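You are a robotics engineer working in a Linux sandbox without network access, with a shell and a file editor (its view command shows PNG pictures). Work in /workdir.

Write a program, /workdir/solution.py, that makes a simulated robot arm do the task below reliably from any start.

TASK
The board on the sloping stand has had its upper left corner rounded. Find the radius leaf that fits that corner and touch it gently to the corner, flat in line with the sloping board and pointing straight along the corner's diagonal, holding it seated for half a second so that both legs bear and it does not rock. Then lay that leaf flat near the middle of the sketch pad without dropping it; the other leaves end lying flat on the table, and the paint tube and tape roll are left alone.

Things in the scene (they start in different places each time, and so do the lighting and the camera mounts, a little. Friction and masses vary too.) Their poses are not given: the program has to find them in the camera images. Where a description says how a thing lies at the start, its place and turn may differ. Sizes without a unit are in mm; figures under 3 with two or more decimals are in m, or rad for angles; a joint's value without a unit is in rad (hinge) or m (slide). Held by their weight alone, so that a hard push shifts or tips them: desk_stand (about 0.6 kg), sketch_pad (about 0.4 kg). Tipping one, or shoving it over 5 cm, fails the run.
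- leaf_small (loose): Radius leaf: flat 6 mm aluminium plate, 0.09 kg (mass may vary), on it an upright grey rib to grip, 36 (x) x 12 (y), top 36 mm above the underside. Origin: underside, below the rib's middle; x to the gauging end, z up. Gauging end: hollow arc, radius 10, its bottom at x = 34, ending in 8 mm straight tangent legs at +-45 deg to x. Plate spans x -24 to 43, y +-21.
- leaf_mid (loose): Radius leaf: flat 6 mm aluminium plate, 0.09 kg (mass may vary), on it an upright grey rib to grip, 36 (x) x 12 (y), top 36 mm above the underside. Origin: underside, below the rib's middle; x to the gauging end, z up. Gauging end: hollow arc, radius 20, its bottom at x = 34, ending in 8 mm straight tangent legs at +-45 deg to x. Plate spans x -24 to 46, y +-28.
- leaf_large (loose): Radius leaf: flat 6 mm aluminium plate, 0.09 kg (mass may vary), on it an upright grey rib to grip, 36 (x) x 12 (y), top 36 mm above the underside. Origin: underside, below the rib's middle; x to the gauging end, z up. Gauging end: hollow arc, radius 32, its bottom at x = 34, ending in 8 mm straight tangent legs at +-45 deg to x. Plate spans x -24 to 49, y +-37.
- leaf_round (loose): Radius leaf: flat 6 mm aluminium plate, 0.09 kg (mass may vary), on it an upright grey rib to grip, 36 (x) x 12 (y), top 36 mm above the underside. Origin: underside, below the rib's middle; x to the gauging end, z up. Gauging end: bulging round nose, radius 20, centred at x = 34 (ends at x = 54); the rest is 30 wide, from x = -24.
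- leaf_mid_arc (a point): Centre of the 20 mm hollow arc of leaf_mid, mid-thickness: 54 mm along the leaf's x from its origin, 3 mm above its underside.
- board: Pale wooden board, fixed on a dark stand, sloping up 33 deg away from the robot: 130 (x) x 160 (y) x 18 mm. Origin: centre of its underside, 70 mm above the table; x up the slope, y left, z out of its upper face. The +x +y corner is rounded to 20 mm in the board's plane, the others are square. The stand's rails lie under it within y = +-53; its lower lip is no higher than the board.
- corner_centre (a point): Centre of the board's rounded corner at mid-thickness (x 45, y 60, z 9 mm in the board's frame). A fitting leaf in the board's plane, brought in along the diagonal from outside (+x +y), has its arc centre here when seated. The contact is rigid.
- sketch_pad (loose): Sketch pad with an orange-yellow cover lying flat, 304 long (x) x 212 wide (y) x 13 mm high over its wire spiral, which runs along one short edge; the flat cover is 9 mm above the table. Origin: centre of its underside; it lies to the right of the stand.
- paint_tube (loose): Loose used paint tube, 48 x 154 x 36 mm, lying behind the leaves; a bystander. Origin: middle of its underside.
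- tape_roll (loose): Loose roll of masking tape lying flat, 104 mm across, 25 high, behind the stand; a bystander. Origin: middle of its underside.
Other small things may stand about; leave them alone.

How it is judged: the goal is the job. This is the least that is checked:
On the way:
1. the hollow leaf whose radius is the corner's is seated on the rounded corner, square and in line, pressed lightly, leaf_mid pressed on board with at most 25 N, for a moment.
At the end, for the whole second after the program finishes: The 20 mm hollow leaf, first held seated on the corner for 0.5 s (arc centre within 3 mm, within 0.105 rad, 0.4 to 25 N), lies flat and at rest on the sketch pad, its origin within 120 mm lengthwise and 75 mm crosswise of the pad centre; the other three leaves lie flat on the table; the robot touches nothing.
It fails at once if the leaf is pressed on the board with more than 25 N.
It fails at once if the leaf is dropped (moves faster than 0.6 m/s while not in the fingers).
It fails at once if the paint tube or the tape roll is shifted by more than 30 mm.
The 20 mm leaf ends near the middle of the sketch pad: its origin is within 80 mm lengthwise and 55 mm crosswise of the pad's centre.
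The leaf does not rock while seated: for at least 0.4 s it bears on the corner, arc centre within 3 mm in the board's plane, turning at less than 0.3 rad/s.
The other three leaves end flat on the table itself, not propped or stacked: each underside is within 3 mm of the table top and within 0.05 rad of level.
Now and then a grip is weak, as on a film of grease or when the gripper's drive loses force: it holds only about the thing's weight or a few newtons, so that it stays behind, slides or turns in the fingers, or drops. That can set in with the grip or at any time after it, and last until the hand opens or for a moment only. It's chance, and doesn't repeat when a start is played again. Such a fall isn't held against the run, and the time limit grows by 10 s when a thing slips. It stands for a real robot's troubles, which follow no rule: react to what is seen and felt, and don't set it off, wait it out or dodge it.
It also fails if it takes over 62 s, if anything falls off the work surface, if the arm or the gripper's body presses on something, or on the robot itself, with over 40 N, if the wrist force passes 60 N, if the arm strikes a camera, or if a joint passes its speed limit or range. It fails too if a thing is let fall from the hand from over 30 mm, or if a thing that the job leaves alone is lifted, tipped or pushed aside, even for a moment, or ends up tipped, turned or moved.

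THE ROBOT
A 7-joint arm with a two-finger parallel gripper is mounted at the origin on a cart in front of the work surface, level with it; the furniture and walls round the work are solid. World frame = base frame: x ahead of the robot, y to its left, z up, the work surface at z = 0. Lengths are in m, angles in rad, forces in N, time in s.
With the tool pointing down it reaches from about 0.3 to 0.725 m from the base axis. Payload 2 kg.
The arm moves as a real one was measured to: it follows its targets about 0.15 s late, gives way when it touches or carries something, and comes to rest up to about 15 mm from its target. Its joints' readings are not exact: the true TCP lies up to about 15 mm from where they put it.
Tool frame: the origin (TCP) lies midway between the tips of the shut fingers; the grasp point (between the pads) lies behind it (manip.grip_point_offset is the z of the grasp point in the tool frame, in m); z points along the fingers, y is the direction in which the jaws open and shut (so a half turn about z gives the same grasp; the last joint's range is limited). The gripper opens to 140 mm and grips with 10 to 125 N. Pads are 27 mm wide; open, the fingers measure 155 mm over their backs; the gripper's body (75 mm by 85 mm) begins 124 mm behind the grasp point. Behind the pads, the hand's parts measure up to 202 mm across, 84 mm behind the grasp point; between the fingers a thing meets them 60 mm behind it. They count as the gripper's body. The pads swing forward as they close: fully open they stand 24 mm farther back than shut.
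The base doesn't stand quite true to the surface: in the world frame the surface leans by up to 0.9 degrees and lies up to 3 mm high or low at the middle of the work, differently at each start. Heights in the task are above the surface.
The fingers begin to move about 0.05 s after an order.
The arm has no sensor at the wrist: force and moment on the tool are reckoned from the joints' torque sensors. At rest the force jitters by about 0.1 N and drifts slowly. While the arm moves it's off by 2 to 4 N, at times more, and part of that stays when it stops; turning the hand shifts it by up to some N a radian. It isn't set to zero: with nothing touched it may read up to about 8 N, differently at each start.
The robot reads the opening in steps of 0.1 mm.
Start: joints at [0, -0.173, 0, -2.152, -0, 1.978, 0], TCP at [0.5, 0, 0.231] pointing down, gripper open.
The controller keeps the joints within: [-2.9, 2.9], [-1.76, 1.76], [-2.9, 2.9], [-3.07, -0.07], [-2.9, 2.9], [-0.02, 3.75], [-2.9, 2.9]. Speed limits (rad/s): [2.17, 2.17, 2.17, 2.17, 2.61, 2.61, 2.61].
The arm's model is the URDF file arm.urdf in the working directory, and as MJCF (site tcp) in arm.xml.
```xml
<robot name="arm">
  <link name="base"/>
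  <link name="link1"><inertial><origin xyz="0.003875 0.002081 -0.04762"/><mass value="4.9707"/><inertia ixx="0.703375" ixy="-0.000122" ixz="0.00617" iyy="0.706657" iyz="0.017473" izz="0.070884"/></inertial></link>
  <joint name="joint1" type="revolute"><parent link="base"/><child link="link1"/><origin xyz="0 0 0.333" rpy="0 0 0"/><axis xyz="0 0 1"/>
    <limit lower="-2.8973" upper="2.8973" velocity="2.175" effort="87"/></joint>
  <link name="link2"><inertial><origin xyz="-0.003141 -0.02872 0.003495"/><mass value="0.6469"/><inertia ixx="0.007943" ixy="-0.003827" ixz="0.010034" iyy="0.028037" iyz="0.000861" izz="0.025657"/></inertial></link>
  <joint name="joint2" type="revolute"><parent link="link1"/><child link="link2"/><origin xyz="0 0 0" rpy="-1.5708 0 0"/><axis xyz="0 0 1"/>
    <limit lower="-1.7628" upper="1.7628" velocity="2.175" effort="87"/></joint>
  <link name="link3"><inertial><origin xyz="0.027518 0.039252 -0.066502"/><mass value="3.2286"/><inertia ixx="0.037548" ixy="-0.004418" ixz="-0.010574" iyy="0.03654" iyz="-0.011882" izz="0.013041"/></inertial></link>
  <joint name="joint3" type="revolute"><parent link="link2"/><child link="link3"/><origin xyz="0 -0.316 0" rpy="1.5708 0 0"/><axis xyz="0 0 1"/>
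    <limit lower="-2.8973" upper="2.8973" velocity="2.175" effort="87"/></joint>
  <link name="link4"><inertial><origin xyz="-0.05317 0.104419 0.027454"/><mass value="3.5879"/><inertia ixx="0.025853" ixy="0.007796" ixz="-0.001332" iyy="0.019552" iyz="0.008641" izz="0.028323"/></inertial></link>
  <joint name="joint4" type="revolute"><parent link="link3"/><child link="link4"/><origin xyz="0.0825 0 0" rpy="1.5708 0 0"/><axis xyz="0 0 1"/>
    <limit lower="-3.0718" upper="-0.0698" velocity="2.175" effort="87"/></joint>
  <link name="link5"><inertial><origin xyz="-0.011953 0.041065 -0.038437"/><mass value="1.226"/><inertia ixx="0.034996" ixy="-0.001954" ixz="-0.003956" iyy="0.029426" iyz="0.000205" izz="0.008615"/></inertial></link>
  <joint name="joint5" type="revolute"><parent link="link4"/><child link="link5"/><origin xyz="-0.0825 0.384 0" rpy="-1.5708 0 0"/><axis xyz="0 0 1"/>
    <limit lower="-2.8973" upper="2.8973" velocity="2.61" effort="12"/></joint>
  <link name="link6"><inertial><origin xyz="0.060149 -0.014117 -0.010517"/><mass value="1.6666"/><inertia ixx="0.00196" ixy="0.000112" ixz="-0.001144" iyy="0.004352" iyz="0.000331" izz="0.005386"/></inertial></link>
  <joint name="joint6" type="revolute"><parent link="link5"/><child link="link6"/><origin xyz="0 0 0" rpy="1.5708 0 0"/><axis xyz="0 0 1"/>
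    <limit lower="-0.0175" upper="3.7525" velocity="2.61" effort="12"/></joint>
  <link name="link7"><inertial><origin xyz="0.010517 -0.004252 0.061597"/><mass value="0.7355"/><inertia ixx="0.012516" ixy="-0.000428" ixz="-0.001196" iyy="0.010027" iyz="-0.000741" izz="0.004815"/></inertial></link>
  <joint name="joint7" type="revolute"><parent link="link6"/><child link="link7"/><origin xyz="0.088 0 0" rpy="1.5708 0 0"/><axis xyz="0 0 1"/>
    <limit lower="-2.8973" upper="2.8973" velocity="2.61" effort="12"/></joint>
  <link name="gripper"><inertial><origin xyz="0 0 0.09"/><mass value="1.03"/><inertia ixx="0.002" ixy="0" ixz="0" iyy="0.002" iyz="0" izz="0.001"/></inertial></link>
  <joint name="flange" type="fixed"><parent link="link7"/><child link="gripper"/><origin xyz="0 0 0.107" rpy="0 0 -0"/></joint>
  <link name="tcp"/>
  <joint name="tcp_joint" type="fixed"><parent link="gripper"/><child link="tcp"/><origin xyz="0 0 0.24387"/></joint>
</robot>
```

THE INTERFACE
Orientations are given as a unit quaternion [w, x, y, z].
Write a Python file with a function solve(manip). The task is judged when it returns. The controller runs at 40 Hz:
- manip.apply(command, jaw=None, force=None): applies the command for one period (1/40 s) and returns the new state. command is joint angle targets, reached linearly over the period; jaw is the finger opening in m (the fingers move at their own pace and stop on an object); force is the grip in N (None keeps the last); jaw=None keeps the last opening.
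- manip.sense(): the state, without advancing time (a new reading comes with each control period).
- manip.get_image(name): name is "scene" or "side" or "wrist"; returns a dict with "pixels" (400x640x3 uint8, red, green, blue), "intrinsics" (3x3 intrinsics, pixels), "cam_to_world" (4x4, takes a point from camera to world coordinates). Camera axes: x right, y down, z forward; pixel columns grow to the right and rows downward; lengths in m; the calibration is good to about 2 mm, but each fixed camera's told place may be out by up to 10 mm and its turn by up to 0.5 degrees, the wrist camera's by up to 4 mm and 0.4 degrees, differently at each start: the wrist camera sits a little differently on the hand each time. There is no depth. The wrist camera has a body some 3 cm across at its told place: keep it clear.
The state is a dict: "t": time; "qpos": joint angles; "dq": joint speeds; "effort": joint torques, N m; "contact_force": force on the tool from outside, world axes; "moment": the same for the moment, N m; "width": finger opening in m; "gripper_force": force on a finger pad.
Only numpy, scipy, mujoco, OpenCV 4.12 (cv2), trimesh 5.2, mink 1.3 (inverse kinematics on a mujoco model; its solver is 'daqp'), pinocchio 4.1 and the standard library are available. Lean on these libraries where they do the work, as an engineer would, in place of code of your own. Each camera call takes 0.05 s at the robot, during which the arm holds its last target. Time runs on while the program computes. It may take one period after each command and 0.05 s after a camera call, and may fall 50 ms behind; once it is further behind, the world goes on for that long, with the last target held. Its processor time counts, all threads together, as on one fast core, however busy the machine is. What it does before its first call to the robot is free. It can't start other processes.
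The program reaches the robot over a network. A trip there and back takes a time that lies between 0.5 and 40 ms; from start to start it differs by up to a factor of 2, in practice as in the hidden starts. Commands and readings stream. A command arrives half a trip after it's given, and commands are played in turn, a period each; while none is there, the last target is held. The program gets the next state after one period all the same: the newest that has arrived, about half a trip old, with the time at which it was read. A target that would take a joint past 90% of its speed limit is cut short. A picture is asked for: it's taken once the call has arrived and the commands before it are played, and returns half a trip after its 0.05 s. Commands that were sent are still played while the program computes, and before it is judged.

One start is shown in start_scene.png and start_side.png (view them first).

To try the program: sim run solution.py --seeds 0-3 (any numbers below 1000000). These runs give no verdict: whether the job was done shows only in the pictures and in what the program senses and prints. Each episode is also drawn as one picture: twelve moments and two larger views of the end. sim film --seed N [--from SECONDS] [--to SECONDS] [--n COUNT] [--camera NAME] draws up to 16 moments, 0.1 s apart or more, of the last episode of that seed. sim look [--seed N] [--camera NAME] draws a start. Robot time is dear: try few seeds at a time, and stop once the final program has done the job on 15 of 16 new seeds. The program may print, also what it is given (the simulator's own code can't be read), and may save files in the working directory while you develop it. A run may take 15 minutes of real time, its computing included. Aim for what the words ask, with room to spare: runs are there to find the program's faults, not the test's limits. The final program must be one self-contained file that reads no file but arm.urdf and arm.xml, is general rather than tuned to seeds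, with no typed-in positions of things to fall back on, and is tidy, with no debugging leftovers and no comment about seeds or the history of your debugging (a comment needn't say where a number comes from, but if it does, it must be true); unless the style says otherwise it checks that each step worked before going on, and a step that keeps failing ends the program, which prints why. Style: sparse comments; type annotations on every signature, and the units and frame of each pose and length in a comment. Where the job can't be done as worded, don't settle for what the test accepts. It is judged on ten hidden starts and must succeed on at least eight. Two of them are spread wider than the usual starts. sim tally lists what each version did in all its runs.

View /workdir/start_scene.png

View /workdir/start_side.png

```bash
cd /workdir; ls -la; cat arm.xml; sim --help; sim run --help; sim film --help; sim look --help; nproc
```

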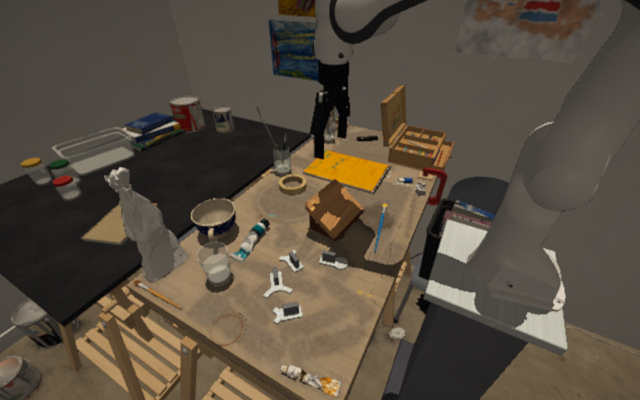

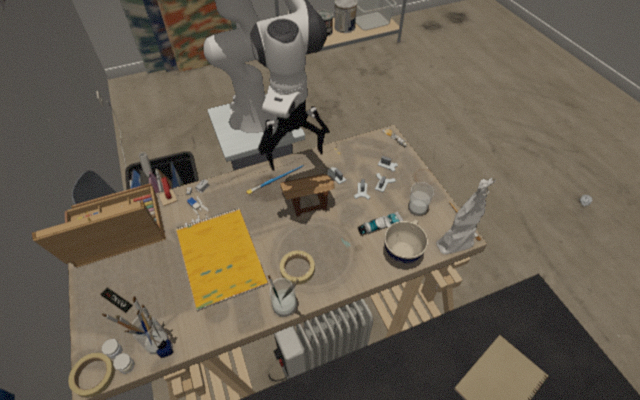

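```text
total 812
drwxr-xr-x  3 agent agent   4096 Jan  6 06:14 .
drwxr-xr-x 23 root  root    4096 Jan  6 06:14 ..
-rw-r--r--  1 agent agent   3564 Jan  1  1970 arm.urdf
-rw-r--r--  1 agent agent   2537 Jan  1  1970 arm.xml
drwxr-xr-x  2 agent agent   4096 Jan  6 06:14 pics
-rw-r--r--  1 agent agent 365033 Jan  1  1970 start_scene.png
-rw-r--r--  1 agent agent 440628 Jan  1  1970 start_side.png
<mujoco model="arm">
  <compiler angle="radian" eulerseq="XYZ"/>
  <worldbody>
    <body name="link1" pos="0 0 0.333" euler="0 0 0">
      <joint name="joint1" axis="0 0 1" range="-2.8973 2.8973" armature="0.135"/>
      <inertial pos="0.003875 0.002081 -0.04762" mass="4.9707" fullinertia="0.703375 0.706657 0.070884 -0.000122 0.00617 0.017473"/>
      <body name="link2" pos="0 0 0" euler="-1.5708 0 0">
        <joint name="joint2" axis="0 0 1" range="-1.7628 1.7628" armature="0.271"/>
        <inertial pos="-0.003141 -0.02872 0.003495" mass="0.6469" fullinertia="0.007943 0.028037 0.025657 -0.003827 0.010034 0.000861"/>
        <body name="link3" pos="0 -0.316 0" euler="1.5708 0 0">
          <joint name="joint3" axis="0 0 1" range="-2.8973 2.8973" armature="0.0984"/>
          <inertial pos="0.027518 0.039252 -0.066502" mass="3.2286" fullinertia="0.037548 0.03654 0.013041 -0.004418 -0.010574 -0.011882"/>
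          <body name="link4" pos="0.0825 0 0" euler="1.5708 0 0">
            <joint name="joint4" axis="0 0 1" range="-3.0718 -0.0698" armature="0.0771"/>
            <inertial pos="-0.05317 0.104419 0.027454" mass="3.5879" fullinertia="0.025853 0.019552 0.028323 0.007796 -0.001332 0.008641"/>
            <body name="link5" pos="-0.0825 0.384 0" euler="-1.5708 0 0">
              <joint name="joint5" axis="0 0 1" range="-2.8973 2.8973" armature="0.0378"/>
              <inertial pos="-0.011953 0.041065 -0.038437" mass="1.226" fullinertia="0.034996 0.029426 0.008615 -0.001954 -0.003956 0.000205"/>
              <body name="link6" pos="0 0 0" euler="1.5708 0 0">
                <joint name="joint6" axis="0 0 1" range="-0.0175 3.7525" armature="0.0402"/>
                <inertial pos="0.060149 -0.014117 -0.010517" mass="1.6666" fullinertia="0.00196 0.004352 0.005386 0.000112 -0.001144 0.000331"/>
                <body name="link7" pos="0.088 0 0" euler="1.5708 0 0">
                  <joint name="joint7" axis="0 0 1" range="-2.8973 2.8973" armature="0.0228"/>
                  <inertial pos="0.010517 -0.004252 0.061597" mass="0.7355" fullinertia="0.012516 0.010027 0.004815 -0.000428 -0.001196 -0.000741"/>
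                  <body name="gripper" pos="0 0 0.107" euler="0 0 -0">
                    <inertial pos="0 0 0.090" mass="1.03" diaginertia="0.002 0.002 0.001"/>
                    <site name="tcp" pos="0 0 0.24387"/>
                  </body>
                </body>
              </body>
            </body>
          </body>
        </body>
      </body>
    </body>
  </worldbody>
</mujoco>usage: sim [-h] {run,look,film,tally} ...

positional arguments:
  {run,look,film,tally}

options:
  -h, --help            show this help message and exit
usage: sim run [-h] [--seeds SEEDS] [--film] program

positional arguments:
  program

options:
  -h, --help     show this help message and exit
  --seeds SEEDS
  --film
usage: sim film [-h] [--seed SEED] [--from START] [--to STOP] [--n N]
                [--camera CAMERA]

options:
  -h, --help       show this help message and exit
  --seed SEED
  --from START
  --to STOP
  --n N
  --camera CAMERA
usage: sim look [-h] [--seed SEED] [--camera CAMERA]

options:
  -h, --help       show this help message and exit
  --seed SEED
  --camera CAMERA
4
```

```bash
cd /workdir; sim look --seed 0 --camera wrist; sim look --seed 1; sim look --seed 2 --camera side; ls pics; sim tally; python -c "import matplotlib; print(matplotlib.__version__)"; python -V
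```

```text
picture: /workdir/pics/look_1.png
picture: /workdir/pics/look_2.png
picture: /workdir/pics/look_3.png
look_1.png
look_2.png
look_3.png
no runs yet
Python 3.13.15
Traceback (most recent call last):
  File "<string>", line 1, in <module>
    import matplotlib; print(matplotlib.__version__)
    ^^^^^^^^^^^^^^^^^
ModuleNotFoundError: No module named 'matplotlib'
```

View /workdir/pics/look_1.png

View /workdir/pics/look_2.png

View /workdir/pics/look_3.png

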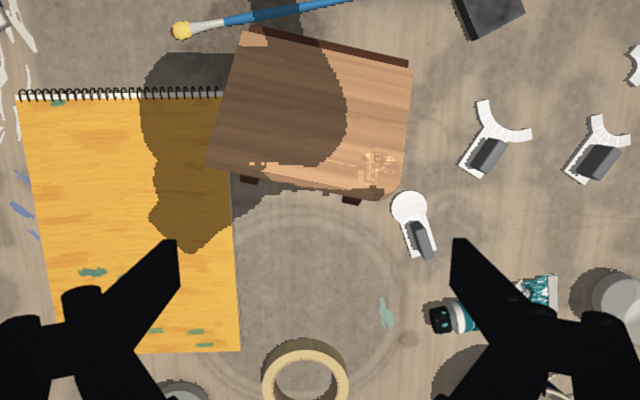

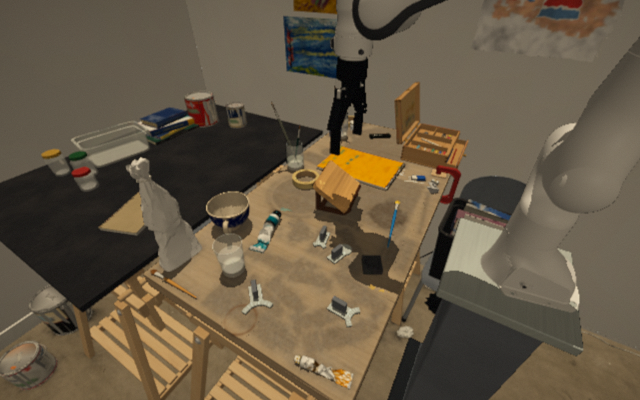

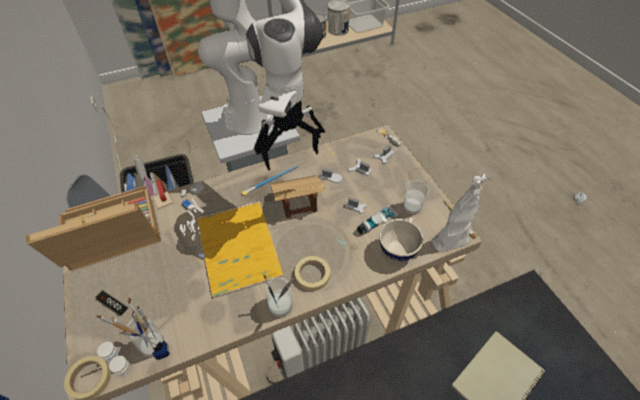

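```bash
cd /workdir; mkdir -p dev data; cat > dev/probe.py <<'E'
import numpy as np, mujoco, pickle, time, os
from scipy.spatial.transform import Rotation as Ro
m=mujoco.MjModel.from_xml_path('arm.xml'); d=mujoco.MjData(m)
def fk(q):
    d.qpos[:]=q; mujoco.mj_kinematics(m,d); mujoco.mj_comPos(m,d)
    T=np.eye(4); T[:3,:3]=d.site_xmat[0].reshape(3,3); T[:3,3]=d.site_xpos[0]; return T
def ik(T,q):
    q=q.copy()
    for i in range(100):
        C=fk(q); J=np.zeros((6,7)); mujoco.mj_jacSite(m,d,J[:3],J[3:],0)
        e=np.r_[T[:3,3]-C[:3,3],Ro.from_matrix(T[:3,:3]@C[:3,:3].T).as_rotvec()]
        q+=np.clip(J.T@np.linalg.solve(J@J.T+1e-4*np.eye(6),e),-.2,.2)
    return q
def pose(p,yaw):
    T=np.eye(4); T[:3,:3]=Ro.from_euler('z',yaw).as_matrix()@np.diag([1,-1,-1.]); T[:3,3]=p; return T
def solve(manip):
    np.set_printoptions(precision=4,suppress=True,linewidth=150)
    s=manip.sense(); print(s, manip.grip_point_offset, [a for a in dir(manip) if a[0]!='_'])
    q=np.array(s['qpos']); log=[]; ims=[]
    def step(c,**k):
        s=manip.apply(c,**k); log.append((c.copy(),s)); return s
    def snap(n):
        im=manip.get_image(n); ims.append((n,im,manip.sense())); return im
    for n in('scene','side','wrist'):
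        im=snap(n); print(n,im['intrinsics'],im['cam_to_world'],im.keys())
    print(np.linalg.inv(fk(q))@im['cam_to_world'])
    def go(T,dur,hold=24,**k):
        nonlocal q
        q1=ik(T,q); n=int(dur*40)
        for i in range(1,n+1):
            u=i/n; step(q+(q1-q)*(10*u**3-15*u**4+6*u**5),**k)
        q=q1
        for i in range(hold): s=step(q)
        print('err',(fk(s['qpos'])-T)[:3,3],s['qpos']-q,s['contact_force'])
        im=snap('wrist'); print((np.linalg.inv(fk(s['qpos']))@im['cam_to_world'])[:3,3])
    go(pose([.5,0,.32],0),1)
    go(pose([.48,.22,.25],0),1.3)
    go(pose([.48,.22,.15],0),1,jaw=.05)
    go(pose([.48,.22,.20],0),1,jaw=.012)
    T=pose([.53,.10,.21],-2.2); T[:3,:3]=Ro.from_euler('y',-33,degrees=True).as_matrix()@T[:3,:3]
    go(T,2.5)
    for i in range(4):
        T[:3,3]+=[0,0,.002]; go(T,.2,12)
    for i in range(4):
        T[:3,3]+=[0,.002,0]; go(T,.2,12)
    pickle.dump((log,ims),open('data/probe_%d.pkl'%len(os.listdir('data')),'wb'))
E
sim run dev/probe.py --seeds 0; ls data
```

```text
seed 0: ran (16.02 s, 0.06 s of it while the program computed)
  peaks (forces smoothed over 0.04 s; joint_speed as a share of its limit): {'wrist_N': 1.86, 'joint_speed': 0.38}
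  printed:
    {'t': 0.0, 'qpos': array([-0.    , -0.172 ,  0.    , -2.1521, -0.    ,  1.9784,  0.    ]), 'dq': array([-0.0032, -0.0012, -0.0029, -0.0004,  0.0013,  0.005 ,  0.0002]), 'effort': array([ -1.0411, -27.5012,  -1.2522,  24.7817,   0.3526,   2.3031,  -0.1426]), 'contact_force': array([ 2.1659,  1.8006, -2.8653]), 'moment': array([ 0.1576, -0.3395, -0.0955]), 'gripper_force': 0.0, 'width': 0.14003900000000002} -0.0188 ['Unreachable', 'apply', 'get_image', 'grip_point_offset', 'sense']
    scene [[292.1749   0.     318.7883]
     [  0.     292.1749 199.0241]
     [  0.       0.       1.    ]] [[-0.8883 -0.2659  0.3744  0.1665]
     [-0.4587  0.5547 -0.6942  0.6651]
     [-0.0231 -0.7884 -0.6147  0.6292]
     [ 0.      0.      0.      1.    ]] dict_keys(['pixels', 'intrinsics', 'cam_to_world'])
    side [[422.0634   0.     317.565 ]
     [  0.     422.0634 192.7067]
     [  0.       0.       1.    ]] [[ 0.3646  0.7077 -0.6052  1.2974]
     [ 0.9312 -0.2791  0.2346 -0.2497]
     [-0.0028 -0.6491 -0.7607  1.0883]
     [ 0.      0.      0.      1.    ]] dict_keys(['pixels', 'intrinsics', 'cam_to_world'])
    wrist [[412.3236   0.     322.9345]
     [  0.     412.3236 198.7724]
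     [  0.       0.       1.    ]] [[-0.0004  0.9708  0.2397  0.4185]
     [ 1.      0.0006 -0.0007  0.0043]
     [-0.0008  0.2397 -0.9708  0.4545]
     [ 0.      0.      0.      1.    ]] dict_keys(['pixels', 'intrinsics', 'cam_to_world'])
    [[-0.0004  0.9704  0.2413 -0.0816]
     [-1.     -0.0006  0.0007 -0.0043]
     [ 0.0008 -0.2413  0.9704 -0.2241]
     [ 0.      0.      0.      1.    ]]
    err [ 0.0048 -0.     -0.003 ] [ 0.     -0.0094 -0.     -0.0228 -0.      0.0356  0.    ] [ 2.2446  2.7346 -3.5664]
    [-0.0816 -0.0043 -0.224 ]
    err [-0.0028 -0.005  -0.0002] [-0.0001  0.0042  0.0024  0.0079 -0.0159 -0.0212 -0.0178] [ 0.4203  1.8755 -3.8887]
    [-0.0816 -0.0043 -0.224 ]
    err [-0.0032 -0.0016 -0.0023] [-0.0019  0.0109 -0.0021  0.0109  0.0057 -0.0202 -0.0268] [ 0.3715  2.2321 -4.2098]
    [-0.0816 -0.0043 -0.2241]
    err [ 0.006   0.0001 -0.0044] [ 0.0002  0.0006  0.0001 -0.016  -0.0088  0.0369 -0.0158] [ 0.2763  3.4443 -4.0575]
    [-0.0816 -0.0043 -0.2241]
    err [-0.0045  0.0046 -0.0053] [ 0.0101  0.0191 -0.0174  0.0051 -0.0199 -0.0224 -0.0228] [ 3.3577 -6.6359 -1.0471]
    [-0.0816 -0.0043 -0.2241]
    err [-0.004   0.0041 -0.0058] [ 0.0095  0.0195 -0.0133  0.0031 -0.0164 -0.0154 -0.0232] [ 3.52   -5.1283 -0.7413]
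    [-0.0816 -0.0043 -0.2241]
    err [-0.0035  0.0035 -0.0059] [ 0.0088  0.0186 -0.0092  0.001  -0.0129 -0.0085 -0.0236] [ 1.1562 -5.3977 -4.0417]
    [-0.0816 -0.0043 -0.2241]
    err [-0.0029  0.0029 -0.006 ] [ 0.0082  0.0177 -0.0052 -0.0012 -0.0093 -0.0016 -0.024 ] [ 3.9565 -4.7295 -3.4593]
    [-0.0816 -0.0043 -0.2241]
    err [-0.0023  0.0023 -0.0061] [ 0.0075  0.0168 -0.0012 -0.0033 -0.0059  0.0052 -0.0243] [ 1.6654 -3.5782 -1.6617]
    [-0.0816 -0.0043 -0.2241]
    err [-0.0022  0.0001 -0.0057] [ 0.0073  0.017  -0.0051 -0.0049 -0.0055  0.0059 -0.0273] [ 3.3779 -3.8336 -2.0886]
    [-0.0816 -0.0043 -0.2241]
    err [-0.0022 -0.0016 -0.0054] [ 0.0071  0.0167 -0.0079 -0.0064 -0.0052  0.0066 -0.0294] [ 0.9799 -4.2387 -2.0624]
    [-0.0816 -0.0043 -0.2241]
    err [-0.0021 -0.0014 -0.0053] [ 0.0069  0.0166 -0.0071 -0.0063 -0.0048  0.0072 -0.029 ] [ 1.2359 -2.9827 -1.7296]
    [-0.0816 -0.0043 -0.2241]
    err [-0.0019 -0.0015 -0.0052] [ 0.0068  0.0168 -0.0069 -0.0064 -0.0045  0.0079 -0.0292] [ 2.7419 -5.9398 -2.2706]
    [-0.0816 -0.0043 -0.2241]
seed 0 drawn, picture: /workdir/pics/film_1_0.png
1 run
probe_0.pkl
```

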